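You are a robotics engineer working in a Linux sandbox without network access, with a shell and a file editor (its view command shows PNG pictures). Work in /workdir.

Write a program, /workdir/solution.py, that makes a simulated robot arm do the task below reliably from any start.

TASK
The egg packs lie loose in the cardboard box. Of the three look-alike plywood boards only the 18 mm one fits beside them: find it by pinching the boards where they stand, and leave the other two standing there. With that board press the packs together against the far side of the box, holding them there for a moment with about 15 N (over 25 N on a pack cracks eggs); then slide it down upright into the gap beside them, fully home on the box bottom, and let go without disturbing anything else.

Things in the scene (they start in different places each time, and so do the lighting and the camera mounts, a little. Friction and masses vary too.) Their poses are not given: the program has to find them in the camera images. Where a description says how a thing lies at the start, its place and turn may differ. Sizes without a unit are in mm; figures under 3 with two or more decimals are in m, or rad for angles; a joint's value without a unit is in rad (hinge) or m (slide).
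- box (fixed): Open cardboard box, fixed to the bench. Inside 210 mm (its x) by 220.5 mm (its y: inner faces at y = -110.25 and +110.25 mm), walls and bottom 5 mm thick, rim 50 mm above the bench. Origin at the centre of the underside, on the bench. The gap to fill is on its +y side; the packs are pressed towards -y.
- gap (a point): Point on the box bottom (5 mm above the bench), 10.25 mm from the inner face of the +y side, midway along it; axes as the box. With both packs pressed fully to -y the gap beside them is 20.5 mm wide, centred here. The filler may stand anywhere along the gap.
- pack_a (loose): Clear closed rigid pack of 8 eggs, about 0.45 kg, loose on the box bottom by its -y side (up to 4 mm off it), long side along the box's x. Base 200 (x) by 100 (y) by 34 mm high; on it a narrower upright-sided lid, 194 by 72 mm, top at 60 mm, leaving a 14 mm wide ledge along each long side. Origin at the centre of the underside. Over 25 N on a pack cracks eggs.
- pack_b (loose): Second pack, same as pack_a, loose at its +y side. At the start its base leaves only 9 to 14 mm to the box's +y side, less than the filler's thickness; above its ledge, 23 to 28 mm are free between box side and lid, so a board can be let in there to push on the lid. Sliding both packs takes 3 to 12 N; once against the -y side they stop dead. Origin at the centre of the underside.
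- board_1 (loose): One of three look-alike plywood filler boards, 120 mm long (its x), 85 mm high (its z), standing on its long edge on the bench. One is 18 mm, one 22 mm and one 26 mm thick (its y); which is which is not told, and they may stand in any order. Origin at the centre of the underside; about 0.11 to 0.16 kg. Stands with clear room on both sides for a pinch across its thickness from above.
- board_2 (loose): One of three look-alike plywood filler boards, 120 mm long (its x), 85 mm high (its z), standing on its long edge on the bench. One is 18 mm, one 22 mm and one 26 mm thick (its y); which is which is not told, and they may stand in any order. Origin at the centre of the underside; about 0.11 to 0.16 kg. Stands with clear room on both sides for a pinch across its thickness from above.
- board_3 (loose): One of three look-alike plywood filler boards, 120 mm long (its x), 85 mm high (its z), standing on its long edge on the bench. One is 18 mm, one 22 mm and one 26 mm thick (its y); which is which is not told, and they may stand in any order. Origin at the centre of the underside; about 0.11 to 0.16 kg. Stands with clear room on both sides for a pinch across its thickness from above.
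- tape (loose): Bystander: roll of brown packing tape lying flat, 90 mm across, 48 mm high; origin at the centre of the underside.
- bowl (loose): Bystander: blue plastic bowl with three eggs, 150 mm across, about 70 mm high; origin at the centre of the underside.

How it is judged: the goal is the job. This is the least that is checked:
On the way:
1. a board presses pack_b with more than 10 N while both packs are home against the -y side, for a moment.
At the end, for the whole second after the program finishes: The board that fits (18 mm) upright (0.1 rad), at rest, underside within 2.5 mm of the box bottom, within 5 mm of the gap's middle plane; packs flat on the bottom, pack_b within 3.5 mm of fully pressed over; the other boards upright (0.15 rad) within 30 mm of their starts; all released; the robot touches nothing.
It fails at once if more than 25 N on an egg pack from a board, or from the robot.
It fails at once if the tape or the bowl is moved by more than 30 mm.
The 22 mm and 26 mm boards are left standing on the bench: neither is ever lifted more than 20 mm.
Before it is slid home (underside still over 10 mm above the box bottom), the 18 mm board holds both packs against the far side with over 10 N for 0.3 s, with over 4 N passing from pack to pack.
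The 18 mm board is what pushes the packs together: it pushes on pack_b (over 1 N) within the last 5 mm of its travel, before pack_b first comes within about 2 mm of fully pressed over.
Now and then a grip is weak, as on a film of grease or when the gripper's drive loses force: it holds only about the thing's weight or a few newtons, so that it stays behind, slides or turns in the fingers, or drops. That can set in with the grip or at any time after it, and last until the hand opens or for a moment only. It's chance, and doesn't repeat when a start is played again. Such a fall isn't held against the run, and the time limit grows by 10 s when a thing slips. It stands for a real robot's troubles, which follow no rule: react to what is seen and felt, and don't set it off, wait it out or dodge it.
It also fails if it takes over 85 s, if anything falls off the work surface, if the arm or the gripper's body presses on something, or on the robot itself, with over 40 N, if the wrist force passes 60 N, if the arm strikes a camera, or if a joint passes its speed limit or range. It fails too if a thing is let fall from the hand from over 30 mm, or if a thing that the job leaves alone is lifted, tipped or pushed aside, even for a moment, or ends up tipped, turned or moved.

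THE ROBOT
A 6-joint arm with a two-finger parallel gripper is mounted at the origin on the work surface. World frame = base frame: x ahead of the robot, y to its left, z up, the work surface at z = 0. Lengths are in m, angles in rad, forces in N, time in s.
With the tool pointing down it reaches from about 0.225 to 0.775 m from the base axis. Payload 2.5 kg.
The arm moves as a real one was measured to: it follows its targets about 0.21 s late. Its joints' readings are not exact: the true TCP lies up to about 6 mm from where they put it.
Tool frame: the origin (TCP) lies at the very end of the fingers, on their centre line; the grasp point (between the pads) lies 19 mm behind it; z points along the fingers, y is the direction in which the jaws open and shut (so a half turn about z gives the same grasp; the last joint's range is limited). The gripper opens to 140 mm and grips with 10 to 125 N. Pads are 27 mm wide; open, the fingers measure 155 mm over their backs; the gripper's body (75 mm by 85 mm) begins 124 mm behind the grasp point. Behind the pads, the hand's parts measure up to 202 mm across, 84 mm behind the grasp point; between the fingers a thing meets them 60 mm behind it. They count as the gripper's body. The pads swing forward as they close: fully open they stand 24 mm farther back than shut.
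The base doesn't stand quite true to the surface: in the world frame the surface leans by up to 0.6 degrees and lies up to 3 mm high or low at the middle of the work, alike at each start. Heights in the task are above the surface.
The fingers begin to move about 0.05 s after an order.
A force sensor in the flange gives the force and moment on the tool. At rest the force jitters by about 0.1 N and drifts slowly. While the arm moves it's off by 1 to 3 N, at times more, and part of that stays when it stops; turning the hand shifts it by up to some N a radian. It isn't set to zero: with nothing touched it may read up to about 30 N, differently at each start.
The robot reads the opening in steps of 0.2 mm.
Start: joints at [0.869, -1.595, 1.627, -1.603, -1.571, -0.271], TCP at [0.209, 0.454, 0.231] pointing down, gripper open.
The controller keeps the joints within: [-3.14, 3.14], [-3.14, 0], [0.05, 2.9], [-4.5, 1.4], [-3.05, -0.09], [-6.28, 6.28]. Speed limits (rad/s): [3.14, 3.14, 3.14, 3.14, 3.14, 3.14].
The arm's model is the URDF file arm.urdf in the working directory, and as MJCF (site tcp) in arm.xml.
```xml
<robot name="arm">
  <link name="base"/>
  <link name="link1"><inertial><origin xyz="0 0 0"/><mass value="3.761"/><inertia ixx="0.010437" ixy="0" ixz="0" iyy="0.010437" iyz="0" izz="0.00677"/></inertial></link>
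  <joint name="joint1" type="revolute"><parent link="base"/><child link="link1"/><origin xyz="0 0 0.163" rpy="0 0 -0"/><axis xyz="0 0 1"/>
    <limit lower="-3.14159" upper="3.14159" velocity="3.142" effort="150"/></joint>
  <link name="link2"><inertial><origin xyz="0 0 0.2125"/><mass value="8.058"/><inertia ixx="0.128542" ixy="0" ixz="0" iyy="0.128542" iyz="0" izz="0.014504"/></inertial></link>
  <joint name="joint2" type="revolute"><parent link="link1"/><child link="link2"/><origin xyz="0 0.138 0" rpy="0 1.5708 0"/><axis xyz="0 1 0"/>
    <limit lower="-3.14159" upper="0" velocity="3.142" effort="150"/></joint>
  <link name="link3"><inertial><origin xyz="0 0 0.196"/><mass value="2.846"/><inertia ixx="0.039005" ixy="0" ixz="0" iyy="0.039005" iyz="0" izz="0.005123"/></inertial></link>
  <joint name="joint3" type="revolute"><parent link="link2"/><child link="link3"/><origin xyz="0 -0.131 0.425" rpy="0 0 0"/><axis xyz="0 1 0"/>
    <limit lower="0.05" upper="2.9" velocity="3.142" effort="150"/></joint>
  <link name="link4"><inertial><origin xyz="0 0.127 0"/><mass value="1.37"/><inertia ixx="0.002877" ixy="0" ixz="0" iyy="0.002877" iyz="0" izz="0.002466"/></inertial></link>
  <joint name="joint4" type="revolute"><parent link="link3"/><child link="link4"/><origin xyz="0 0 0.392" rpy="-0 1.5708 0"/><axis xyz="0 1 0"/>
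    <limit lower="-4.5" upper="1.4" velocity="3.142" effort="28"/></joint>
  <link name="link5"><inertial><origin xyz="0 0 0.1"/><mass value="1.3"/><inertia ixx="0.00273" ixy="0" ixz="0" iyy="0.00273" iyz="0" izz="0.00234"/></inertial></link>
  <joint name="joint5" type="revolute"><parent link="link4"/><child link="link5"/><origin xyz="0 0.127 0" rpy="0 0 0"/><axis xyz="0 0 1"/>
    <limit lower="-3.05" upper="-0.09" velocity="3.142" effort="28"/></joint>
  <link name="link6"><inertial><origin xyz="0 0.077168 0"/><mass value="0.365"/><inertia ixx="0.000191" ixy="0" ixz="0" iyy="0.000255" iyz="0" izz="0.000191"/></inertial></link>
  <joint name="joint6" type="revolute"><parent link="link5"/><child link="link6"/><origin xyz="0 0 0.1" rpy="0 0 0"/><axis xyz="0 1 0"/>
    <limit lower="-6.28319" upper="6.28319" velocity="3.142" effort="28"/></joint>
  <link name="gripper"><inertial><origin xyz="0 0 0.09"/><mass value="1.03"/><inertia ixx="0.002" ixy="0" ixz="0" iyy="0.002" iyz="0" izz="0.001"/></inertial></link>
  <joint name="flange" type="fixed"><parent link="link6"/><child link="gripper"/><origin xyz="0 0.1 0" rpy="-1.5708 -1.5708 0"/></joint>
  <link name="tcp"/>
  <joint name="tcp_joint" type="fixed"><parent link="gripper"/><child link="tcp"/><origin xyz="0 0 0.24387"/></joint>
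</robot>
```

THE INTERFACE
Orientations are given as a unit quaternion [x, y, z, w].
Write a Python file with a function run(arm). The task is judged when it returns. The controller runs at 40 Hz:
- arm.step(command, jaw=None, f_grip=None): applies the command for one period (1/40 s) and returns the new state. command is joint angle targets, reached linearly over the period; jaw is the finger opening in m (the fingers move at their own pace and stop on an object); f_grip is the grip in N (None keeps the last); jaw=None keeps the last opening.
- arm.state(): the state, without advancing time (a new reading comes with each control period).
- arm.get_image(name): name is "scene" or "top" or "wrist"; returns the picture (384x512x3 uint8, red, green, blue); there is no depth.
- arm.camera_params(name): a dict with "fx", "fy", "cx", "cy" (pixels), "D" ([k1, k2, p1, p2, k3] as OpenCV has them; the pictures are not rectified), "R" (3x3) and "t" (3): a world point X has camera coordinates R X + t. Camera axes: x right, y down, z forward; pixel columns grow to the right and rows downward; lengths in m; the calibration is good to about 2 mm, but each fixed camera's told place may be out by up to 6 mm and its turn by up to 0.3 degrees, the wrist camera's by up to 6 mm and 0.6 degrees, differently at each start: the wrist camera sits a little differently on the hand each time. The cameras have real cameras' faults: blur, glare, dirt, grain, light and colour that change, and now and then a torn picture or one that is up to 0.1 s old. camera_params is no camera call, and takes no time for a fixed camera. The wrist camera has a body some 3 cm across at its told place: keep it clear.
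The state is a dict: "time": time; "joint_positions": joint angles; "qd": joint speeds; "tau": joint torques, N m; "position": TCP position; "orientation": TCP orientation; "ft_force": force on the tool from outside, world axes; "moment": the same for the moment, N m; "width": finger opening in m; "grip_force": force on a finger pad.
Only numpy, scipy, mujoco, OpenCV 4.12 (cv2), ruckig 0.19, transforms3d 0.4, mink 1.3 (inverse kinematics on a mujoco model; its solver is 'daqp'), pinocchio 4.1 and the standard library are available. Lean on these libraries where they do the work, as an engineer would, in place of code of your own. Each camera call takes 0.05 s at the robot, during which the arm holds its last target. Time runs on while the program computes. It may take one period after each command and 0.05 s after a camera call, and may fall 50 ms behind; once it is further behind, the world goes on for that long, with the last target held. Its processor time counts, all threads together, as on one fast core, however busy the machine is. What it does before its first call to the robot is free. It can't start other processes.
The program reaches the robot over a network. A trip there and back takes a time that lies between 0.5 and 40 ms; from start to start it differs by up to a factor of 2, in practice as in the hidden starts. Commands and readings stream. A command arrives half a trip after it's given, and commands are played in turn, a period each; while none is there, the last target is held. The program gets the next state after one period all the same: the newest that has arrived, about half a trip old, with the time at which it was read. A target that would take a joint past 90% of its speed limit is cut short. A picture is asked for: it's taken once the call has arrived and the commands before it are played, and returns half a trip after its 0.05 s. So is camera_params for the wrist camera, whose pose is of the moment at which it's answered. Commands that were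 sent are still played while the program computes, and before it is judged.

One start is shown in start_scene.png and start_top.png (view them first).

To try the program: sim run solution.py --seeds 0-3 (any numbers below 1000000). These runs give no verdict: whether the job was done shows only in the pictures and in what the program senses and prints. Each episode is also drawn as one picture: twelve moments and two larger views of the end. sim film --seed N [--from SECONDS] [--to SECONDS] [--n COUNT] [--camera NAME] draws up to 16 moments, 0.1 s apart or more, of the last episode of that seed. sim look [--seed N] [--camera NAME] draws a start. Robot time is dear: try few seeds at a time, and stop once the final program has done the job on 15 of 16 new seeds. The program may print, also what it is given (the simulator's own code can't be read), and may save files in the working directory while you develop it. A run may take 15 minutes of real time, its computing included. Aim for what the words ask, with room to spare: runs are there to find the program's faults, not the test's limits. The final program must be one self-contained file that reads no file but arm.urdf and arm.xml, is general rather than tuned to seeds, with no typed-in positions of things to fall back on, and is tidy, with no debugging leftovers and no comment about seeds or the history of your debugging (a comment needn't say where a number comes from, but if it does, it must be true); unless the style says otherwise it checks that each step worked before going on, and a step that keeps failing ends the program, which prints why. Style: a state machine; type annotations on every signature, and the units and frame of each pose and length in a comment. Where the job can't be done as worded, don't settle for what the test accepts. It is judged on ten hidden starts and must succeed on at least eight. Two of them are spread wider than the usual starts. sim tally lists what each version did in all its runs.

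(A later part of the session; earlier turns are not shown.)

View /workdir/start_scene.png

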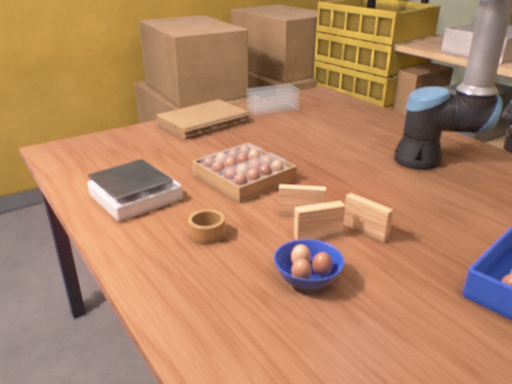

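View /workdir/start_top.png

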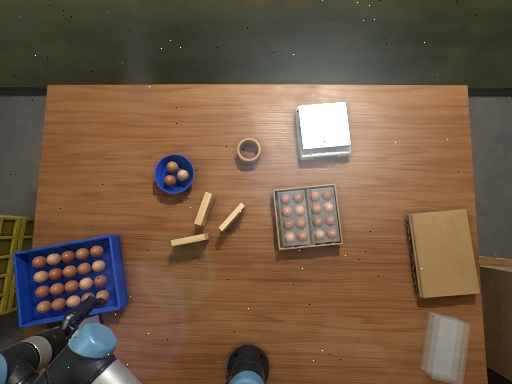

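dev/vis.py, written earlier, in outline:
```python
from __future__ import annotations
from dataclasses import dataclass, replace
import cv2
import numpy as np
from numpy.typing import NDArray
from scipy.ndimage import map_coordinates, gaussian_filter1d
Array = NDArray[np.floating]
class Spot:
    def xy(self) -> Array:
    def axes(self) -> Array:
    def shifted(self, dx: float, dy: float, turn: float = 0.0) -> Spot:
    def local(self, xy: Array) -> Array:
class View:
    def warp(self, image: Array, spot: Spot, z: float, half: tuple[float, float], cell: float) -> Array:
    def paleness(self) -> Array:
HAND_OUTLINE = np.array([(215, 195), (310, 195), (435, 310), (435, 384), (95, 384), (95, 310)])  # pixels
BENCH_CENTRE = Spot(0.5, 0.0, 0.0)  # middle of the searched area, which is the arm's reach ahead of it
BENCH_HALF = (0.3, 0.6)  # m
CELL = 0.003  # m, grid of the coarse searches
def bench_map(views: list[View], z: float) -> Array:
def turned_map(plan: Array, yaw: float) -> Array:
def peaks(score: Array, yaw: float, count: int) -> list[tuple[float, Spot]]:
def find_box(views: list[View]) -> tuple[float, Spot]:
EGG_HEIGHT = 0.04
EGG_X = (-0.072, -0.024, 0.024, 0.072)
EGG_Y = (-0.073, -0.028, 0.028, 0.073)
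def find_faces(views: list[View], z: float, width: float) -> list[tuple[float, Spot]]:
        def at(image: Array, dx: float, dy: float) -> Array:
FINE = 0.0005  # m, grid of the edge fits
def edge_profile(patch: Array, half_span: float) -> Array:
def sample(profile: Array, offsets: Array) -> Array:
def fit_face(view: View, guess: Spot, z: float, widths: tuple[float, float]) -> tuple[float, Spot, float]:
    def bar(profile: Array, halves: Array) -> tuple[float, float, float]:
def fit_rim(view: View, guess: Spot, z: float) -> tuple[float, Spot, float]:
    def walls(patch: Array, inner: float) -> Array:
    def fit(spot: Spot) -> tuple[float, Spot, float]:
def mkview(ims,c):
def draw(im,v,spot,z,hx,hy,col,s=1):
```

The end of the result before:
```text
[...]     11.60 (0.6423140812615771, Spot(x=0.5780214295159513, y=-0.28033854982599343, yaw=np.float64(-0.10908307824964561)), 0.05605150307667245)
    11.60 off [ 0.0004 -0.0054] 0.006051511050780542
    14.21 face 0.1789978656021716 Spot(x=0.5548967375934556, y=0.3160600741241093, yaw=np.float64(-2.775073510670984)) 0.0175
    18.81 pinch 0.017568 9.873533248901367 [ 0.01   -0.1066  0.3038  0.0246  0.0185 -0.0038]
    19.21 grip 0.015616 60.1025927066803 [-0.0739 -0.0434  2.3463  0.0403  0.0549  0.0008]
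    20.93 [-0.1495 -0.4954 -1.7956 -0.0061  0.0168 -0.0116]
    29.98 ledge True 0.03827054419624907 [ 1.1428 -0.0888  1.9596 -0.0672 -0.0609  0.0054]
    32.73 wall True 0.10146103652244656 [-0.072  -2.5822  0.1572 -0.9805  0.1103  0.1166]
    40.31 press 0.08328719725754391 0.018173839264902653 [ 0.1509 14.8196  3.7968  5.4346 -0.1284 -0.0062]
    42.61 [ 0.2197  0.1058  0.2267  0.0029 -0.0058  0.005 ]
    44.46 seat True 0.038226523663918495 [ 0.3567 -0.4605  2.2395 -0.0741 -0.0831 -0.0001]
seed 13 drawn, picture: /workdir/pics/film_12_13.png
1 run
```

```bash
cd /workdir; cat > dev/plot.py <<'E'
import sys,pickle,numpy as np,mujoco
np.set_printoptions(precision=2,suppress=True,linewidth=200,floatmode='fixed')
m=mujoco.MjModel.from_xml_path('arm.xml'); d=mujoco.MjData(m)
log,ims=pickle.load(open(f'data/r{sys.argv[1]}.pkl','rb')); a,b=map(float,sys.argv[2:4]); k=int(sys.argv[4])
L=[l for l in log if a<=l[3]['time']<=b]; s0=L[0][3]
for q,j,g,s in L[::k]:
    d.qpos[:]=q; mujoco.mj_kinematics(m,d)
    print('%.2f'%s['time'],(d.site_xpos[0]-s0['position'])*1e3,(s['position']-s0['position'])*1e3,s['ft_force']-s0['ft_force'],s['moment']-s0['moment'],'%.1f %.1f'%(s['width']*1e3,s['grip_force']))
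E
python dev/plot.py 1 34.5 35.5 1; echo; python dev/plot.py 1 36.4 51 5; python dev/plot.py 1 24.7 26.4 2
```

View /workdir/pics/film_11_1.png

```text
34.52 [ 0.06 -0.03 -0.87] [0.00 0.00 0.00] [0.00 0.00 0.00] [0.00 0.00 0.00] 15.6 59.6
34.54 [ 0.06 -0.03 -0.97] [-0.00 -0.01 -0.10] [-0.03  0.14 -0.10] [-0.00  0.00  0.00] 15.6 59.6
34.57 [ 0.06 -0.03 -1.07] [ 0.00  0.00 -0.20] [-0.39 -0.00 -0.01] [ 0.00 -0.00  0.00] 15.6 59.6
34.59 [ 0.06 -0.03 -1.17] [ 0.00  0.01 -0.30] [-0.06 -0.16 -0.09] [-0.00  0.00 -0.01] 15.6 59.6
34.62 [ 0.06 -0.03 -1.27] [ 0.00  0.01 -0.40] [-0.33  0.27  0.28] [ 0.00 -0.00 -0.00] 15.6 59.6
34.64 [ 0.06 -0.03 -1.37] [ 0.00 -0.00 -0.49] [ 0.08  0.00 -0.01] [ 0.00 -0.00  0.01] 15.6 59.6
34.67 [ 0.06 -0.03 -1.47] [-0.00  0.01 -0.61] [-0.54 -0.10 -0.23] [-0.00  0.00 -0.00] 15.6 59.6
34.69 [ 0.06 -0.03 -1.57] [-0.00 -0.01 -0.70] [-0.25 -0.00 -0.08] [-0.01 -0.00  0.00] 15.6 59.6
34.72 [ 0.06 -0.03 -1.67] [-0.00  0.01 -0.81] [-0.13 -0.07 -0.38] [-0.00  0.01  0.00] 15.6 59.6
34.74 [ 0.06 -0.03 -1.77] [ 0.00  0.01 -0.89] [-0.24  0.17 -0.36] [-0.00 -0.00  0.01] 15.6 59.6
34.77 [ 0.06 -0.03 -1.87] [-0.00  0.00 -1.00] [-0.10 -0.01 -0.50] [-0.00  0.00 -0.00] 15.6 59.6
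34.79 [ 0.06 -0.03 -1.97] [-0.00  0.01 -1.11] [-0.17 -0.15 -0.29] [ 0.01 -0.00  0.00] 15.6 59.6
34.82 [ 0.06 -0.03 -2.07] [-0.00  0.01 -1.20] [-0.03 -0.27 -0.51] [-0.00 -0.00 -0.00] 15.6 59.6
34.84 [ 0.06 -0.03 -2.17] [ 0.00 -0.01 -1.29] [-0.14 -0.37 -0.24] [ 0.01  0.00 -0.00] 15.6 59.6
34.87 [ 0.06 -0.03 -2.27] [ 0.00 -0.00 -1.40] [ 0.02 -0.02 -0.77] [-0.00 -0.00 -0.01] 15.6 59.6
34.89 [ 0.06 -0.03 -2.37] [ 0.01 -0.00 -1.49] [-0.13 -0.27 -0.38] [ 0.01  0.00 -0.00] 15.6 59.6
34.92 [ 0.06 -0.03 -2.47] [ 0.00 -0.00 -1.59] [-0.06 -0.23 -0.17] [ 0.01 -0.00 -0.00] 15.6 59.6
34.94 [ 0.06 -0.03 -2.57] [ 0.00 -0.00 -1.71] [-0.08 -0.26 -0.29] [ 0.00 -0.00 -0.00] 15.6 59.6
34.97 [ 0.06 -0.03 -2.67] [-0.00  0.00 -1.80] [ 0.00 -0.29 -0.10] [-0.00 -0.00 -0.00] 15.6 59.6
34.99 [ 0.06 -0.03 -2.77] [ 0.01  0.00 -1.89] [ 0.33 -0.10  1.54] [ 0.08 -0.08 -0.01] 15.6 59.8
35.02 [ 0.06 -0.03 -2.87] [ 0.04 -0.01 -1.92] [-0.88  0.46  3.44] [ 0.22  0.41 -0.01] 15.6 60.0
35.04 [ 0.06 -0.03 -2.97] [ 0.05 -0.00 -1.94] [-1.44  0.84  4.37] [ 0.30  0.57 -0.01] 15.6 60.1
35.07 [ 0.06 -0.03 -3.07] [ 0.06 -0.02 -1.95] [-1.72  0.85  5.83] [ 0.36  0.74 -0.00] 15.6 60.3
35.09 [ 0.06 -0.03 -1.95] [ 0.06 -0.03 -1.98] [-2.74  1.03  6.77] [ 0.42  0.92 -0.00] 15.6 60.4
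35.12 [ 0.06 -0.03 -1.95] [ 0.09 -0.04 -1.97] [-2.37  0.68  7.63] [ 0.41  0.87 -0.00] 15.6 60.4
35.14 [ 0.06 -0.03 -1.95] [ 0.12 -0.06 -2.00] [-2.52  1.27  8.61] [ 0.47  1.00 -0.01] 15.6 60.6
35.17 [ 0.06 -0.03 -1.95] [ 0.14 -0.08 -2.00] [-3.21  1.50  9.51] [ 0.51  1.09 -0.00] 15.6 60.7
35.19 [ 0.06 -0.03 -1.95] [ 0.14 -0.08 -1.98] [-2.86  1.38  7.89] [ 0.46  0.99 -0.00] 15.6 60.6
35.22 [ 0.06 -0.03 -1.95] [ 0.14 -0.07 -1.96] [-2.36  0.88  6.59] [ 0.37  0.79 -0.00] 15.6 60.5
35.24 [ 0.06 -0.03 -1.95] [ 0.13 -0.07 -1.95] [-1.94  0.92  5.70] [ 0.30  0.64 -0.00] 15.6 60.3
35.27 [ 0.06 -0.03 -1.95] [ 0.13 -0.05 -1.94] [-1.52  0.59  4.81] [ 0.25  0.53 -0.00] 15.6 60.2
35.29 [ 0.06 -0.03 -1.95] [ 0.12 -0.05 -1.93] [-1.36  0.72  3.83] [0.20 0.43 0.01] 15.6 60.1
35.32 [ 0.06 -0.03 -1.95] [ 0.12 -0.05 -1.93] [-0.92  0.53  3.28] [ 0.16  0.34 -0.00] 15.6 60.0
35.34 [ 0.06 -0.03 -1.95] [ 0.12 -0.05 -1.92] [-0.68  0.35  3.03] [ 0.14  0.28 -0.00] 15.6 60.0
35.37 [ 0.06 -0.03 -1.95] [ 0.11 -0.05 -1.92] [-0.54  0.41  2.94] [0.12 0.22 0.00] 15.6 59.9
35.39 [ 0.06 -0.03 -1.95] [ 0.11 -0.05 -1.91] [-0.40  0.37  2.35] [ 0.11  0.18 -0.01] 15.6 59.9
35.42 [ 0.06 -0.03 -1.95] [ 0.11 -0.04 -1.90] [-0.66  0.38  2.31] [ 0.09  0.14 -0.01] 15.6 59.9
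35.44 [ 0.06 -0.03 -1.95] [ 0.11 -0.04 -1.91] [-0.11  0.07  2.25] [ 0.07  0.11 -0.01] 15.6 59.9
35.47 [ 0.06 -0.03 -1.95] [ 0.10 -0.04 -1.91] [-0.68  0.22  2.03] [ 0.07  0.09 -0.00] 15.6 59.8
35.49 [ 0.06 -0.03 -1.95] [ 0.09 -0.03 -1.91] [-0.28  0.04  1.76] [0.05 0.08 0.01] 15.6 59.8

36.42 [ 0.07 -0.02  0.12] [0.00 0.00 0.00] [0.00 0.00 0.00] [0.00 0.00 0.00] 15.6 59.7
36.54 [-0.01  0.47  0.12] [0.01 0.02 0.01] [-0.40  0.24  0.59] [ 0.00  0.00 -0.00] 15.6 59.7
36.67 [-0.10  0.96  0.12] [-0.01  0.23  0.03] [-0.09  0.00  0.37] [0.00 0.01 0.00] 15.6 59.7
36.79 [-0.19  1.45  0.12] [-0.09  0.58  0.02] [-0.25 -0.29 -0.11] [-0.01  0.01  0.00] 15.6 59.7
36.92 [-0.27  1.95  0.12] [-0.17  1.04  0.02] [-0.47 -0.46  0.09] [0.00 0.00 0.00] 15.6 59.7
37.04 [-0.36  2.44  0.12] [-0.25  1.52  0.02] [-0.06 -0.43  0.20] [0.00 0.01 0.01] 15.6 59.7
37.17 [-0.44  2.93  0.12] [-0.34  2.00  0.02] [0.14 0.01 0.28] [-0.00  0.01  0.00] 15.6 59.7
37.29 [-0.53  3.42  0.12] [-0.43  2.49  0.02] [ 0.06 -0.07  0.33] [-0.00 -0.00 -0.01] 15.6 59.7
37.42 [-0.61  3.92  0.12] [-0.51  2.99  0.02] [0.34 0.08 0.14] [ 0.00 -0.00  0.01] 15.6 59.7
37.54 [-0.70  4.41  0.12] [-0.59  3.48  0.03] [ 0.21 -0.15 -0.18] [-0.00 -0.00  0.01] 15.6 59.7
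37.67 [-0.79  4.90  0.12] [-0.69  3.97  0.00] [ 0.32 -0.48 -0.13] [-0.12 -0.02 -0.01] 15.6 59.6
37.79 [-0.87  5.39  0.12] [-0.73  4.25  0.06] [ 0.97 -1.95 -0.83] [-0.65 -0.20 -0.08] 15.6 59.5
37.92 [-0.96  5.89  0.12] [-0.79  4.51  0.07] [ 1.24 -3.19 -1.25] [-1.23 -0.40 -0.14] 15.6 59.4
38.04 [-0.75  4.67  0.12] [-0.84  4.73  0.10] [ 1.43 -4.72 -2.24] [-1.87 -0.61 -0.16] 15.6 59.3
38.17 [-0.75  4.67  0.12] [-0.87  4.64  0.08] [ 1.91 -4.09 -1.90] [-1.70 -0.51 -0.14] 15.6 59.5
38.29 [-0.75  4.67  0.12] [-0.81  4.45  0.08] [ 1.50 -2.90 -1.24] [-1.16 -0.31 -0.13] 15.6 59.6
38.42 [-0.75  4.67  0.12] [-0.79  4.36  0.07] [ 1.05 -2.50 -0.79] [-0.97 -0.23 -0.11] 15.6 59.6
38.54 [-0.66  4.18  0.12] [-0.79  4.32  0.06] [ 1.32 -2.32 -0.84] [-0.90 -0.20 -0.11] 15.6 59.6
38.67 [-0.57  3.69  0.12] [-0.75  4.20  0.07] [ 0.81 -1.48 -0.54] [-0.62 -0.11 -0.08] 15.6 59.7
38.79 [-0.49  3.19  0.12] [-0.70  3.99  0.04] [ 0.37 -0.66  0.22] [-0.19  0.00 -0.02] 15.6 59.7
38.92 [-0.40  2.70  0.12] [-0.64  3.68  0.01] [ 0.19  0.08 -0.18] [ 0.02 -0.00  0.01] 15.6 59.7
39.04 [-0.32  2.21  0.12] [-0.55  3.19  0.03] [0.77 0.40 0.24] [0.00 0.00 0.00] 15.6 59.7
39.17 [-0.23  1.72  0.12] [-0.46  2.72  0.01] [ 0.02  0.39 -0.11] [ 0.01  0.00 -0.00] 15.6 59.7
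39.29 [-0.15  1.22  0.12] [-0.38  2.22  0.00] [ 0.12  0.31 -0.15] [ 0.00 -0.00 -0.01] 15.6 59.7
39.42 [-0.06  0.73  0.12] [-0.29  1.72  0.02] [-0.15  0.30  0.18] [0.00 0.01 0.00] 15.6 59.7
39.54 [0.03 0.24 0.12] [-0.21  1.24  0.01] [0.14 0.35 0.19] [-0.00  0.01 -0.00] 15.6 59.7
39.67 [ 0.11 -0.26  0.12] [-0.12  0.75  0.01] [0.08 0.71 0.23] [ 0.01  0.01 -0.01] 15.6 59.7
39.79 [ 0.20 -0.75  0.12] [-0.03  0.25  0.02] [ 0.43  0.75 -0.00] [ 0.00 -0.00 -0.00] 15.6 59.7
39.92 [ 0.28 -1.24  0.12] [ 0.05 -0.24  0.02] [-0.51  0.52  0.25] [ 0.00  0.01 -0.01] 15.6 59.7
40.04 [ 0.37 -1.73  0.12] [ 0.14 -0.74  0.01] [ 0.09 -0.01 -0.25] [ 0.00  0.01 -0.00] 15.6 59.7
40.17 [ 0.45 -2.23  0.12] [ 0.23 -1.22  0.01] [-0.14  0.57  0.11] [-0.00 -0.00 -0.00] 15.6 59.7
40.29 [ 0.54 -2.72  0.12] [ 0.31 -1.73  0.01] [-0.37  0.37  0.16] [-0.01  0.01 -0.01] 15.6 59.7
40.42 [ 0.63 -3.21  0.12] [ 0.39 -2.21  0.01] [-0.34  0.60  0.04] [ 0.01  0.00 -0.00] 15.6 59.7
40.54 [ 0.71 -3.70  0.12] [ 0.48 -2.71  0.00] [-0.13  0.86 -0.24] [ 0.00 -0.00 -0.00] 15.6 59.7
40.67 [ 0.80 -4.20  0.12] [ 0.57 -3.21  0.02] [-0.11  0.46  0.05] [ 0.01  0.01 -0.01] 15.6 59.7
40.79 [ 0.88 -4.69  0.12] [ 0.65 -3.69  0.01] [ 0.21  0.71 -0.07] [ 0.01  0.01 -0.01] 15.6 59.7
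40.92 [ 0.97 -5.18  0.12] [ 0.74 -4.19  0.02] [0.21 0.76 0.01] [ 0.00  0.01 -0.01] 15.6 59.7
41.04 [ 1.05 -5.67  0.12] [ 0.82 -4.68  0.01] [0.15 0.67 0.42] [ 0.01  0.01 -0.01] 15.6 59.7
41.17 [ 1.14 -6.17  0.12] [ 0.91 -5.17  0.02] [0.48 0.37 0.28] [ 0.01  0.00 -0.01] 15.6 59.7
41.29 [ 1.23 -6.66  0.12] [ 0.98 -5.50 -0.01] [0.22 2.16 0.74] [ 0.57  0.11 -0.10] 15.6 59.8
41.42 [ 1.31 -7.14  0.12] [ 1.03 -5.88 -0.04] [-0.92  2.30  1.03] [ 0.73  0.26 -0.06] 15.6 59.8
41.54 [ 1.39 -7.61  0.12] [ 1.11 -6.31 -0.04] [-0.82  2.59  1.27] [ 0.78  0.23 -0.03] 15.6 59.8
41.67 [ 1.47 -8.07  0.12] [ 1.21 -6.78 -0.04] [-0.65  2.92  0.66] [ 0.77  0.19 -0.02] 15.6 59.8
41.79 [ 1.55 -8.53  0.12] [ 1.30 -7.24 -0.04] [-0.81  2.38  1.36] [ 0.79  0.18 -0.01] 15.6 59.8
41.92 [ 1.63 -9.00  0.12] [ 1.38 -7.71 -0.05] [-0.86  2.76  0.95] [ 0.78  0.17 -0.00] 15.6 59.8
42.04 [ 1.71 -9.46  0.12] [ 1.46 -8.18 -0.05] [-0.57  2.95  1.05] [ 0.79  0.17 -0.02] 15.6 59.8
42.17 [ 1.79 -9.92  0.12] [ 1.55 -8.63 -0.05] [-0.52  2.59  0.89] [ 0.79  0.17 -0.01] 15.6 59.8
42.29 [  1.88 -10.39   0.12] [ 1.64 -9.10 -0.04] [-0.51  2.27  1.10] [ 0.79  0.17 -0.01] 15.6 59.8
42.42 [  1.96 -10.86   0.12] [ 1.72 -9.56 -0.04] [-0.66  2.67  0.68] [ 0.79  0.16 -0.03] 15.6 59.8
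42.54 [  2.04 -11.32   0.12] [  1.80 -10.03  -0.04] [-0.53  2.88  0.99] [ 0.79  0.16 -0.03] 15.6 59.8
42.67 [  2.12 -11.78   0.12] [  1.87 -10.48  -0.04] [-0.42  3.23  1.11] [ 0.97  0.21 -0.04] 15.6 59.8
42.79 [  2.19 -12.21   0.12] [  1.96 -10.79  -0.04] [-0.84  3.57  0.89] [ 1.27  0.23 -0.11] 15.6 59.8
42.92 [  2.26 -12.62   0.12] [  2.01 -11.06  -0.08] [-1.41  5.06  1.48] [ 1.79  0.39 -0.13] 15.6 59.8
43.04 [  2.33 -13.00   0.12] [  2.07 -11.47  -0.09] [-1.20  4.60  1.58] [ 1.66  0.42 -0.07] 15.6 59.8
43.17 [  2.40 -13.39   0.12] [  2.14 -11.88  -0.08] [-1.73  5.07  1.64] [ 1.66  0.41 -0.06] 15.6 59.8
43.29 [  2.46 -13.76   0.12] [  2.21 -12.25  -0.09] [-1.38  5.12  1.31] [ 1.67  0.39 -0.06] 15.6 59.8
43.42 [  2.53 -14.12   0.12] [  2.27 -12.53  -0.09] [-1.46  5.96  1.72] [ 2.10  0.50 -0.08] 15.6 59.9
43.54 [  2.58 -14.44   0.12] [  2.32 -12.67  -0.12] [-1.99  7.47  2.22] [ 2.63  0.65 -0.09] 15.6 59.9
43.67 [  2.63 -14.72   0.12] [  2.40 -12.82  -0.12] [-1.73  8.72  2.94] [ 3.09  0.65 -0.13] 15.6 60.0
43.79 [  2.67 -14.94   0.12] [  2.48 -12.94  -0.11] [-1.18  9.57  3.35] [ 3.50  0.66 -0.18] 15.6 60.1
43.92 [  2.70 -15.14   0.12] [  2.57 -13.07  -0.08] [-1.21 10.38  4.08] [ 3.84  0.68 -0.22] 15.6 60.1
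44.04 [  2.73 -15.30   0.12] [  2.62 -13.17  -0.08] [-1.95 11.53  3.95] [ 4.10  0.67 -0.24] 15.6 60.1
44.17 [  2.75 -15.43   0.12] [  2.64 -13.24  -0.13] [-1.54 11.99  4.56] [ 4.36  0.70 -0.26] 15.6 60.2
44.29 [  2.77 -15.55   0.12] [  2.66 -13.30  -0.12] [-2.29 12.40  4.53] [ 4.61  0.81 -0.27] 15.6 60.2
44.42 [  2.79 -15.64   0.12] [  2.69 -13.36  -0.13] [-2.09 13.12  4.88] [ 4.80  0.83 -0.28] 15.6 60.2
44.54 [  2.80 -15.72   0.12] [  2.70 -13.39  -0.12] [-2.39 13.57  5.39] [ 4.97  0.91 -0.28] 15.6 60.3
44.67 [  2.81 -15.77   0.12] [  2.73 -13.42  -0.12] [-2.35 13.79  5.50] [ 5.09  0.91 -0.29] 15.6 60.3
44.79 [  2.82 -15.81   0.12] [  2.73 -13.46  -0.13] [-2.20 13.73  4.97] [ 5.18  0.90 -0.30] 15.6 60.3
44.92 [  2.83 -15.85   0.12] [  2.74 -13.48  -0.13] [-2.36 14.12  5.26] [ 5.27  0.97 -0.30] 15.6 60.3
45.04 [  2.83 -15.88   0.12] [  2.74 -13.50  -0.12] [-2.29 14.57  5.58] [ 5.34  0.99 -0.31] 15.6 60.3
45.17 [  2.84 -15.90   0.12] [  2.75 -13.51  -0.14] [-2.22 14.63  5.50] [ 5.39  0.98 -0.31] 15.6 60.3
45.29 [  2.84 -15.91   0.12] [  2.76 -13.51  -0.13] [-2.34 14.73  5.88] [ 5.43  0.99 -0.32] 15.6 60.3
45.42 [  2.84 -15.91   0.12] [  2.76 -13.52  -0.13] [-2.14 14.61  5.57] [ 5.46  1.01 -0.32] 15.6 60.3
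45.54 [  2.84 -15.91   0.12] [  2.75 -13.51  -0.14] [-2.34 14.87  5.63] [ 5.48  1.01 -0.31] 15.6 60.3
45.67 [  2.84 -15.91   0.12] [  2.75 -13.53  -0.14] [-2.55 14.65  5.53] [ 5.47  1.02 -0.31] 15.6 60.3
45.79 [  2.84 -15.91   0.12] [  2.76 -13.52  -0.13] [-2.23 14.71  5.41] [ 5.47  1.02 -0.31] 15.6 60.3
45.92 [  2.84 -15.91   0.12] [  2.75 -13.53  -0.15] [-2.55 14.97  6.06] [ 5.48  1.02 -0.31] 15.6 60.3
46.04 [  2.84 -15.91   0.12] [  2.76 -13.53  -0.15] [-2.14 14.49  5.82] [ 5.48  1.02 -0.31] 15.6 60.3
46.17 [  2.71 -15.20   0.12] [  2.76 -13.52  -0.15] [-2.87 14.68  5.79] [ 5.49  1.01 -0.32] 15.6 60.3
46.29 [  2.50 -13.95   0.12] [  2.76 -13.36  -0.14] [-1.67 13.60  4.74] [ 5.04  0.75 -0.31] 15.6 60.3
46.42 [  2.28 -12.70   0.12] [  2.67 -13.06  -0.17] [-0.31 10.11  1.71] [ 3.64  0.16 -0.28] 15.6 60.1
46.54 [  2.06 -11.45   0.12] [  2.47 -12.65  -0.19] [ 0.46  5.20 -0.50] [ 1.93 -0.19 -0.22] 15.6 59.9
46.67 [  1.84 -10.20   0.12] [  2.21 -12.16  -0.11] [-0.03  1.27 -0.36] [ 0.41 -0.03 -0.06] 15.6 59.9
46.79 [ 1.63 -8.95  0.12] [  1.99 -11.33   0.00] [ 0.32 -0.04 -0.09] [0.00 0.00 0.01] 15.6 59.9
46.92 [ 1.41 -7.70  0.12] [  1.77 -10.10   0.01] [ 0.65 -0.12  0.37] [ 0.01 -0.00 -0.00] 15.6 59.9
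47.04 [ 1.19 -6.45  0.12] [ 1.55 -8.86  0.01] [-0.20 -0.01  0.07] [0.00 0.00 0.00] 15.6 59.9
47.17 [ 0.97 -5.20  0.12] [ 1.33 -7.61  0.01] [ 0.38  0.09 -0.05] [ 0.00 -0.01  0.01] 15.6 59.9
47.29 [ 0.76 -3.95  0.12] [ 1.12 -6.35  0.01] [-0.02 -0.38  0.40] [0.00 0.00 0.01] 15.6 59.9
47.42 [ 0.54 -2.70  0.12] [ 0.90 -5.11  0.02] [ 0.18 -0.65  0.33] [-0.00  0.01  0.01] 15.6 59.9
47.54 [ 0.32 -1.45  0.12] [ 0.68 -3.86  0.02] [ 0.19 -0.35  0.62] [-0.00  0.01  0.01] 15.6 59.9
47.67 [ 0.10 -0.20  0.12] [ 0.47 -2.61  0.02] [ 0.32 -0.62  0.49] [0.00 0.00 0.01] 15.6 59.9
47.79 [-0.07  0.81  0.12] [ 0.25 -1.36  0.01] [0.33 0.24 0.45] [-0.01  0.01  0.01] 15.6 59.9
47.92 [-0.07  0.82  0.12] [ 0.04 -0.16  0.01] [ 0.22 -0.11  0.25] [ 0.01  0.01 -0.01] 15.6 59.9
48.04 [-0.07  0.82  0.12] [-0.07  0.50  0.01] [0.83 0.33 0.37] [0.01 0.01 0.00] 15.6 59.9
48.17 [-0.07  0.82  0.12] [-0.11  0.74  0.02] [ 0.33 -0.19  0.66] [ 0.01 -0.01 -0.00] 15.6 59.9
48.29 [-0.07  0.82  0.12] [-0.13  0.81  0.02] [0.55 0.08 0.60] [-0.00  0.01  0.01] 15.6 59.9
48.42 [-0.07  0.82  0.12] [-0.14  0.83  0.01] [ 0.55 -0.09  0.56] [0.00 0.01 0.00] 15.6 59.9
48.54 [-0.07  0.82  0.12] [-0.13  0.85  0.01] [ 0.27 -0.06  0.71] [-0.00  0.01  0.00] 15.6 59.9
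48.67 [-0.07  0.82  0.12] [-0.14  0.85  0.01] [ 0.02 -0.14  0.57] [-0.00  0.01  0.00] 15.6 59.9
48.79 [-0.07  0.82 -0.50] [-0.14  0.85  0.00] [ 0.68 -0.29  0.74] [-0.00 -0.00  0.00] 15.6 59.9
48.92 [-0.07  0.82 -1.13] [-0.13  0.85 -0.22] [ 0.69 -0.40  0.61] [ 0.01  0.01 -0.00] 15.6 59.9
49.04 [-0.07  0.82 -1.75] [-0.14  0.85 -0.71] [ 0.72 -0.71  0.78] [-0.01  0.01  0.00] 15.6 59.9
49.17 [-0.07  0.82 -2.38] [-0.14  0.84 -1.28] [ 0.61 -0.29  0.58] [0.00 0.03 0.00] 15.6 59.9
49.29 [-0.07  0.82 -3.00] [-0.14  0.85 -1.90] [ 0.54 -0.01  0.68] [0.00 0.01 0.00] 15.6 59.9
49.42 [-0.07  0.82 -3.63] [-0.14  0.84 -2.52] [ 0.53 -0.47  0.22] [0.00 0.00 0.00] 15.6 59.9
49.54 [-0.07  0.82 -4.25] [-0.14  0.84 -3.14] [ 0.40 -0.53  0.21] [0.00 0.00 0.00] 15.6 59.9
49.67 [-0.07  0.82 -4.88] [-0.13  0.85 -3.77] [ 0.15 -0.38  0.00] [0.00 0.02 0.00] 15.6 59.9
49.79 [-0.07  0.82 -3.94] [-0.01  0.83 -3.97] [-2.40  1.20  8.86] [ 0.53  0.95 -0.00] 15.6 60.8
49.92 [-0.07  0.82 -3.94] [ 0.02  0.81 -3.98] [-2.57  1.12  9.70] [ 0.59  1.14 -0.00] 15.6 60.9
50.04 [-0.07  0.82 -3.94] [-0.04  0.83 -3.88] [-1.44  0.50  5.35] [0.30 0.57 0.00] 15.6 60.4
50.17 [-0.07  0.82 -3.94] [-0.06  0.83 -3.85] [-0.80  0.04  3.83] [0.20 0.38 0.00] 15.6 60.2
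50.29 [-0.07  0.82 -3.94] [-0.07  0.83 -3.85] [-0.17 -0.43  0.91] [-0.04 -0.03  0.00] 16.6 38.7
50.42 [-0.07  0.82 -3.94] [-0.08  0.84 -3.95] [ 0.31 -0.44  1.72] [ 0.03  0.03 -0.00] 26.1 0.1
50.54 [-0.07  0.82 -3.94] [-0.09  0.83 -3.96] [ 0.10 -0.10  1.61] [0.04 0.03 0.01] 26.1 0.1
50.67 [-0.07  0.82 -3.10] [-0.08  0.83 -3.95] [ 0.02 -0.39  1.78] [0.04 0.02 0.01] 26.1 0.1
50.79 [-0.07  0.82  6.93] [-0.15  0.86 -3.74] [ 0.08 -0.05  1.32] [0.03 0.03 0.00] 26.1 0.1
50.92 [-0.07  0.82 19.43] [-0.20  0.88  0.10] [0.85 0.57 0.98] [ 0.04  0.01 -0.00] 26.1 0.1
24.72 [-0.01  0.01 -0.02] [0.00 0.00 0.00] [0.00 0.00 0.00] [0.00 0.00 0.00] 50.0 0.0
24.77 [-0.01  0.01 -0.02] [-0.01  0.00 -0.02] [-0.00 -0.47  0.07] [-0.01 -0.00 -0.01] 50.0 0.0
24.82 [-0.01  0.01 -0.02] [-0.01  0.01 -0.01] [-0.14 -0.29  0.11] [-0.01 -0.00 -0.00] 49.5 0.0
24.87 [-0.01  0.01 -0.02] [-0.01 -0.00 -0.02] [-0.07 -0.21  0.07] [-0.01 -0.01  0.01] 47.6 0.0
24.92 [-0.01  0.01 -0.02] [-0.01  0.01 -0.01] [-0.14 -0.17  0.07] [-0.01 -0.01 -0.00] 45.6 0.0
24.97 [-0.01  0.01 -0.02] [-0.01  0.00 -0.01] [-0.04 -0.29  0.09] [-0.01 -0.01  0.00] 43.7 0.0
25.02 [-0.01  0.01 -0.02] [-0.01  0.01 -0.01] [ 0.03 -0.50 -0.02] [-0.01 -0.01 -0.00] 41.7 0.0
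25.07 [-0.01  0.01 -0.02] [-0.01  0.01 -0.01] [ 0.00 -0.57 -0.09] [-0.01  0.00 -0.00] 39.8 0.0
25.12 [-0.01  0.01 -0.02] [-0.02  0.01 -0.02] [-0.20 -0.50  0.02] [-0.01 -0.00 -0.00] 37.6 0.0
25.17 [-0.01  0.01 -0.02] [-0.00  0.01 -0.01] [-0.18 -0.39  0.06] [-0.01 -0.01 -0.00] 35.6 0.0
25.22 [-0.01  0.01 -0.02] [-0.01  0.00 -0.02] [-0.01 -0.12 -0.20] [-0.01 -0.00  0.01] 33.7 0.0
25.27 [-0.01  0.01 -0.02] [-0.02  0.01 -0.03] [ 0.12 -0.68  0.19] [-0.01 -0.00  0.00] 31.7 0.0
25.32 [-0.01  0.01 -0.02] [-0.01  0.00 -0.01] [ 0.21 -0.28  0.02] [-0.01 -0.01 -0.00] 29.8 0.0
25.37 [-0.01  0.01 -0.02] [-0.02  0.01 -0.01] [-0.23 -0.55 -0.03] [-0.01 -0.01 -0.00] 27.6 0.0
25.42 [-0.01  0.01 -0.02] [-0.01  0.01 -0.02] [-0.48 -0.27 -0.11] [-0.01 -0.01  0.00] 25.6 0.0
25.47 [-0.01  0.01 -0.02] [-0.01  0.01 -0.01] [-0.30 -0.40 -0.00] [-0.01 -0.01  0.01] 23.7 0.0
25.52 [-0.01  0.01 -0.02] [-0.02  0.00 -0.02] [-0.24 -0.30  0.02] [-0.01 -0.00  0.00] 21.7 0.0
25.57 [-0.01  0.01 -0.02] [-0.01  0.01 -0.01] [-0.16 -0.32  0.08] [-0.02 -0.00 -0.00] 19.8 0.0
25.62 [-0.01  0.01 -0.02] [-0.01 -0.01 -0.01] [ 0.14 -1.41 -0.43] [-0.34 -0.04  0.01] 17.8 4.6
25.67 [-0.01  0.01 -0.02] [ 0.01 -0.02  0.02] [ 0.08 -0.38  0.46] [-0.02  0.01  0.00] 17.6 9.8
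25.72 [-0.01  0.01 -0.02] [ 0.01 -0.00  0.02] [-0.25 -0.11  0.17] [-0.03  0.02  0.01] 17.6 9.8
25.77 [-0.01  0.01 -0.02] [ 0.02 -0.01  0.01] [-0.07 -0.27  0.60] [-0.03  0.02  0.01] 17.6 9.8
25.82 [-0.01  0.01 -0.02] [ 0.01 -0.01  0.02] [-0.15 -0.51  0.29] [-0.02  0.02  0.01] 17.6 9.8
25.87 [-0.01  0.01 -0.02] [ 0.01 -0.01  0.02] [-0.32 -0.13  0.13] [-0.02  0.01 -0.01] 17.6 9.8
25.92 [-0.01  0.01 -0.02] [ 0.01 -0.01  0.02] [ 0.00 -0.48  0.21] [-0.02  0.01  0.01] 17.6 9.8
25.97 [-0.01  0.01 -0.02] [ 0.01 -0.01  0.02] [-0.07 -0.21  0.45] [-0.03  0.01  0.01] 17.6 9.8
26.02 [-0.01  0.01 -0.02] [ 0.03 -0.04  0.03] [-6.99 -1.51 24.77] [-0.11  2.65  0.01] 15.9 48.5
26.07 [-0.01  0.01 -0.02] [ 0.21 -0.07  0.24] [-0.03 -0.67  3.30] [-0.08  0.05  0.01] 15.6 60.0
26.12 [-0.01  0.01 -0.02] [ 0.21 -0.07  0.24] [ 0.08 -0.78  3.15] [-0.05  0.04  0.01] 15.6 60.0
26.17 [-0.01  0.01 -0.02] [ 0.22 -0.08  0.24] [-0.11 -0.67  3.14] [-0.05  0.05  0.01] 15.6 60.0
26.22 [-0.01  0.01 -0.02] [ 0.22 -0.08  0.25] [ 0.08 -0.81  3.14] [-0.05  0.05  0.02] 15.6 60.0
26.27 [-0.01  0.01 -0.02] [ 0.22 -0.07  0.25] [ 0.08 -0.82  3.12] [-0.05  0.05  0.01] 15.6 60.0
26.32 [-0.01  0.01 -0.02] [ 0.22 -0.07  0.24] [ 0.07 -0.84  3.18] [-0.05  0.05  0.01] 15.6 60.0
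26.37 [-0.01  0.01 -0.02] [ 0.22 -0.07  0.25] [ 0.04 -0.62  3.18] [-0.05  0.04  0.02] 15.6 60.0
```

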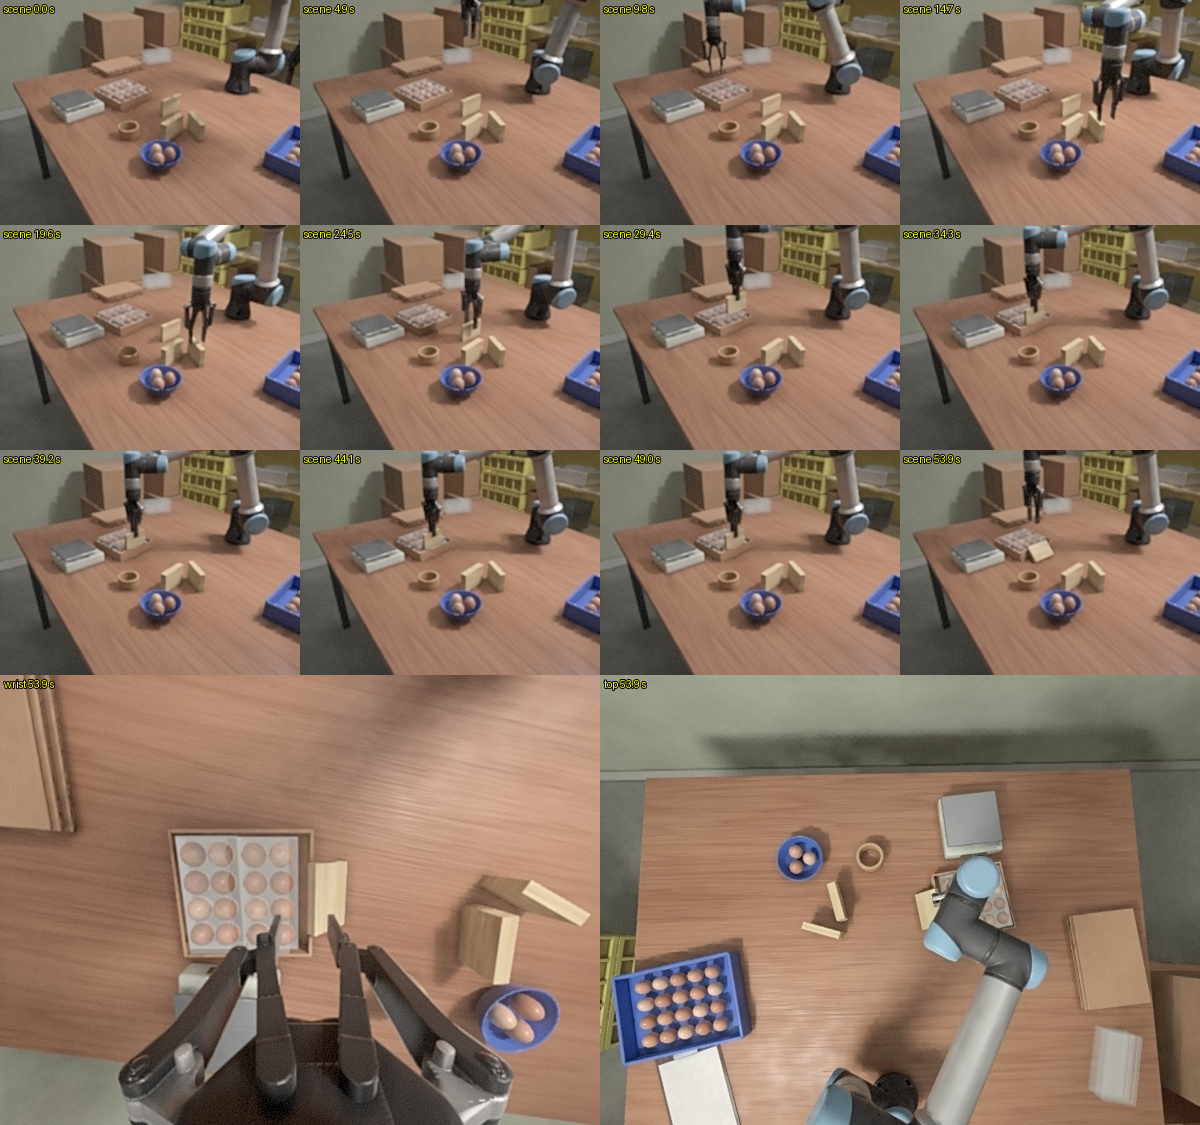

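```bash
cd /workdir; sim tally; cat > dev/views.py <<'E'
import sys; sys.path.insert(0,'dev')
import pickle,numpy as np,cv2
from vis import *
def load(s):
    log,ims=pickle.load(open(f'data/r{s}.pkl','rb')); V=[];cur=[];T=[]
    for t,n,x in ims:
        if n=='cam':
            if cur: V.append(mkview(cur,x)); T.append(t)
            cur=[]
        else: cur.append(x)
    return V,T,log
if __name__=='__main__':
    V,T,_=load(sys.argv[1]); P=[]
    for v,t in zip(V,T):
        im=show(v); cv2.putText(im,'%.1f'%t,(5,20),0,.6,(255,255,255),2); P.append(im)
    P+=[P[0]*0]*(-len(P)%4); cv2.imwrite('m.png',np.vstack([np.hstack(P[i:i+4]) for i in range(0,len(P),4)]))
E
python dev/views.py 13; cp m.png m2.png; cd dev; cd ..; python -c "
import sys; sys.path.insert(0,'dev')
from views import *
cv2.imwrite('m.png',np.vstack([np.hstack([show(v,4)[130*4:290*4,200*4:320*4] for v in load(s)[0][-5:-1]]) for s in (1,13)]))"
```

View /workdir/m2.png

View /workdir/m.png

```text
version 1, dev/probe.py: 2 runs, on seeds 1-2; peak wrist force 1 N, highest fall 0 mm, largest shift of a thing to be left alone 0 mm
version 2, dev/survey.py: 8 runs, on seeds 11,13-14,18-19,26,32,37; peak wrist force 2 N, highest fall 0 mm, largest shift of a thing to be left alone 0 mm
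version 3, dev/_run.py: 2 runs, on seeds 1,13; peak wrist force 15 N, highest fall 3 mm, largest shift of a thing to be left alone 0 mm
The program as it stands hasn't run.
```

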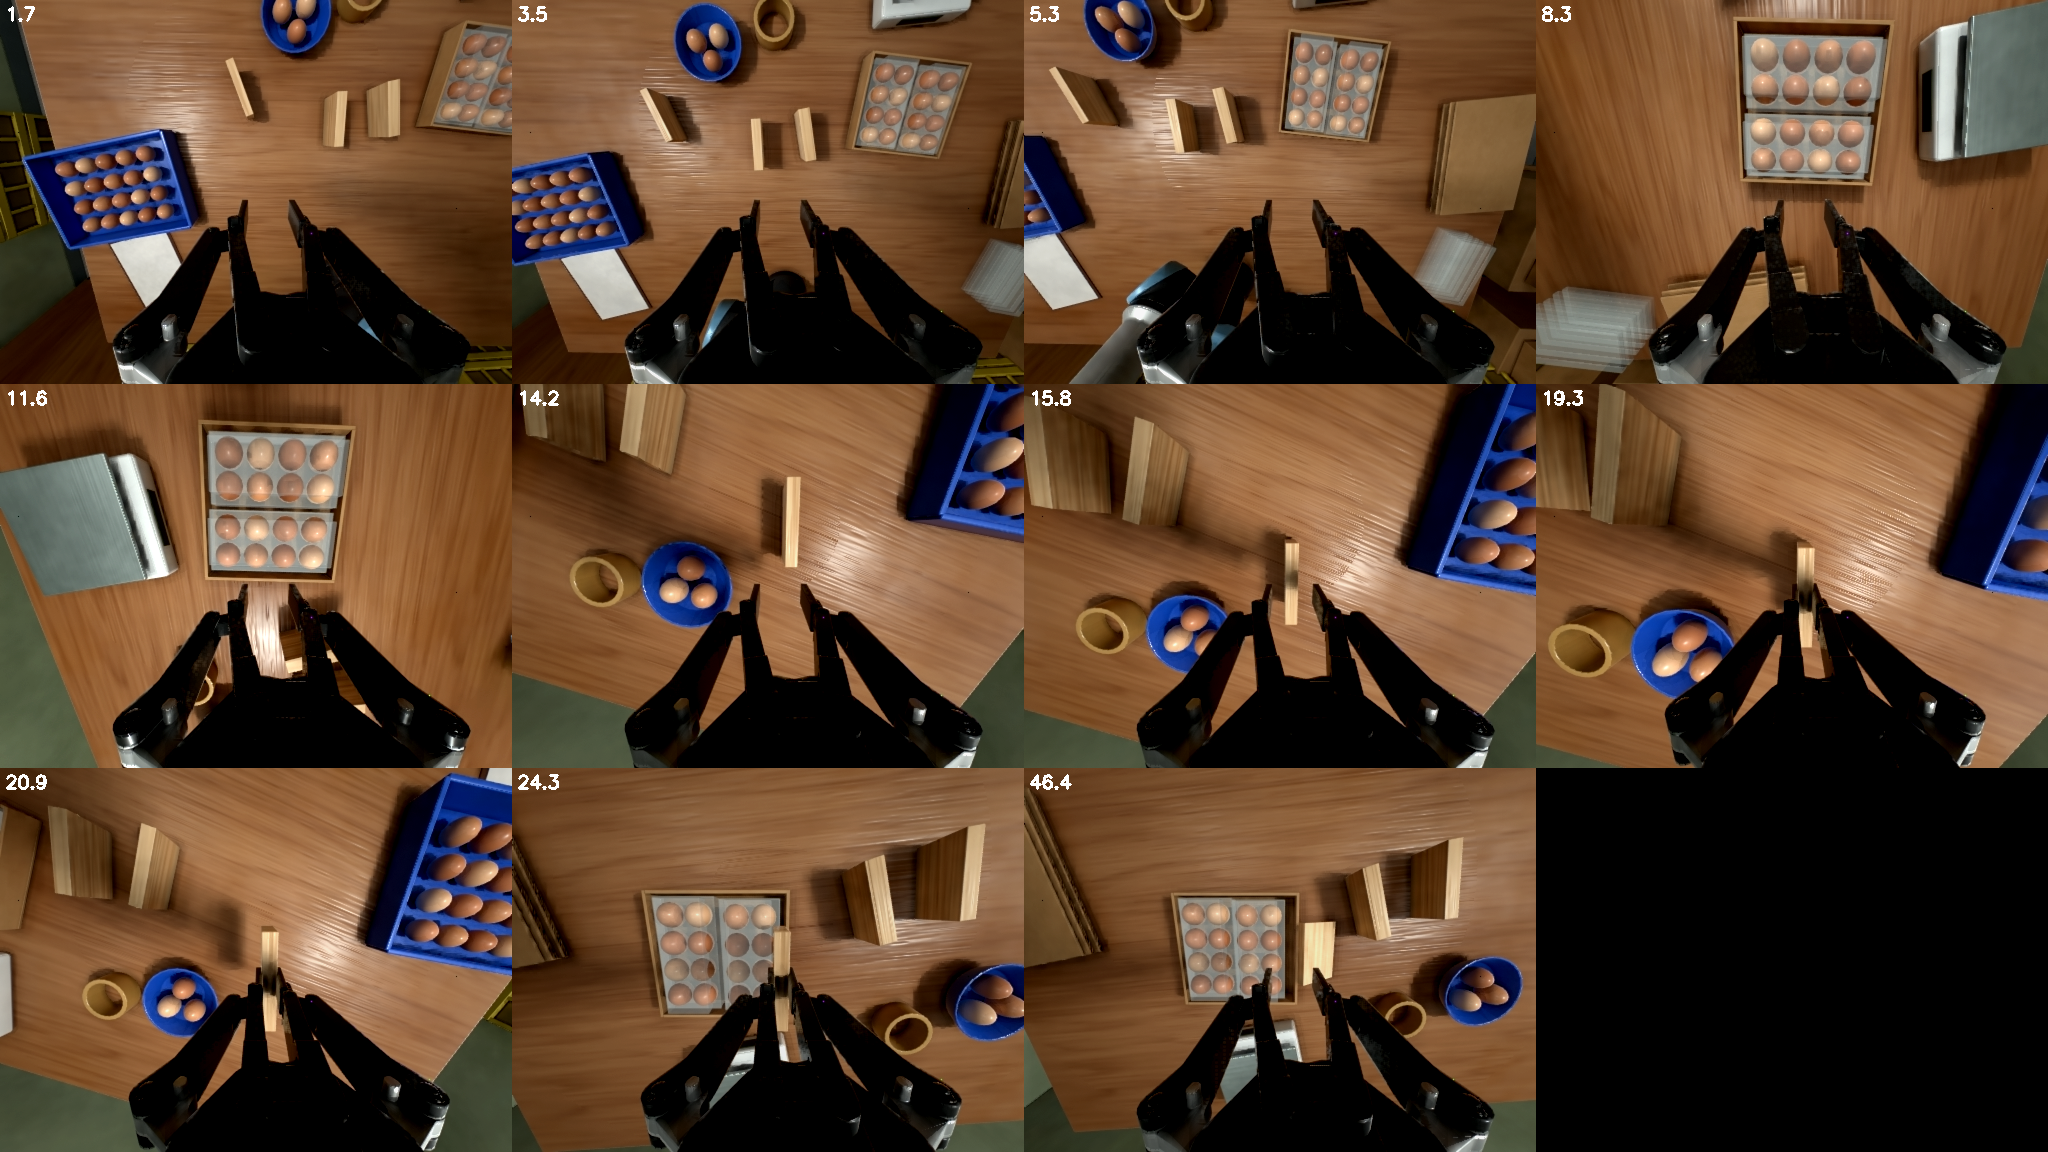

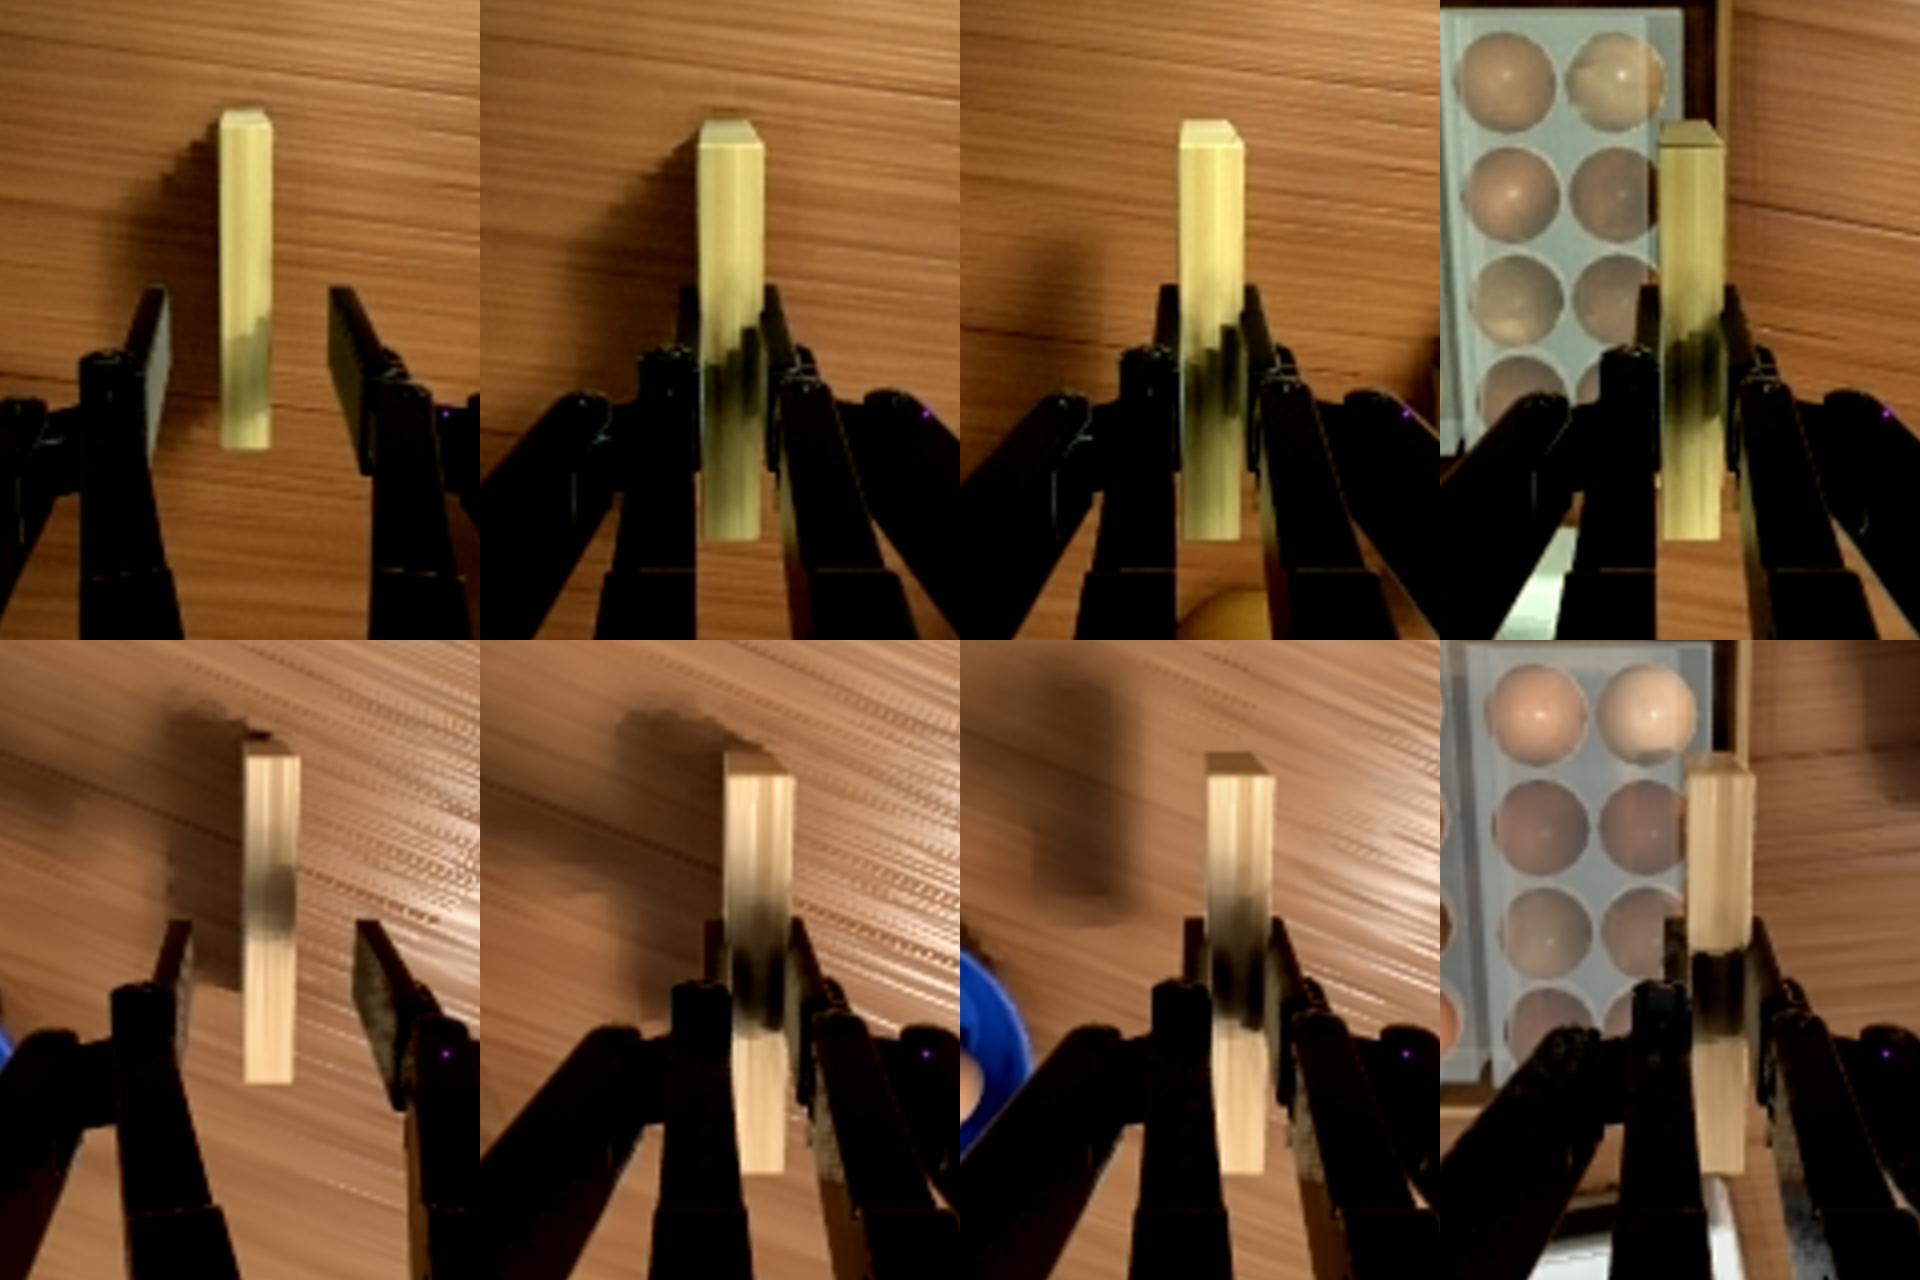

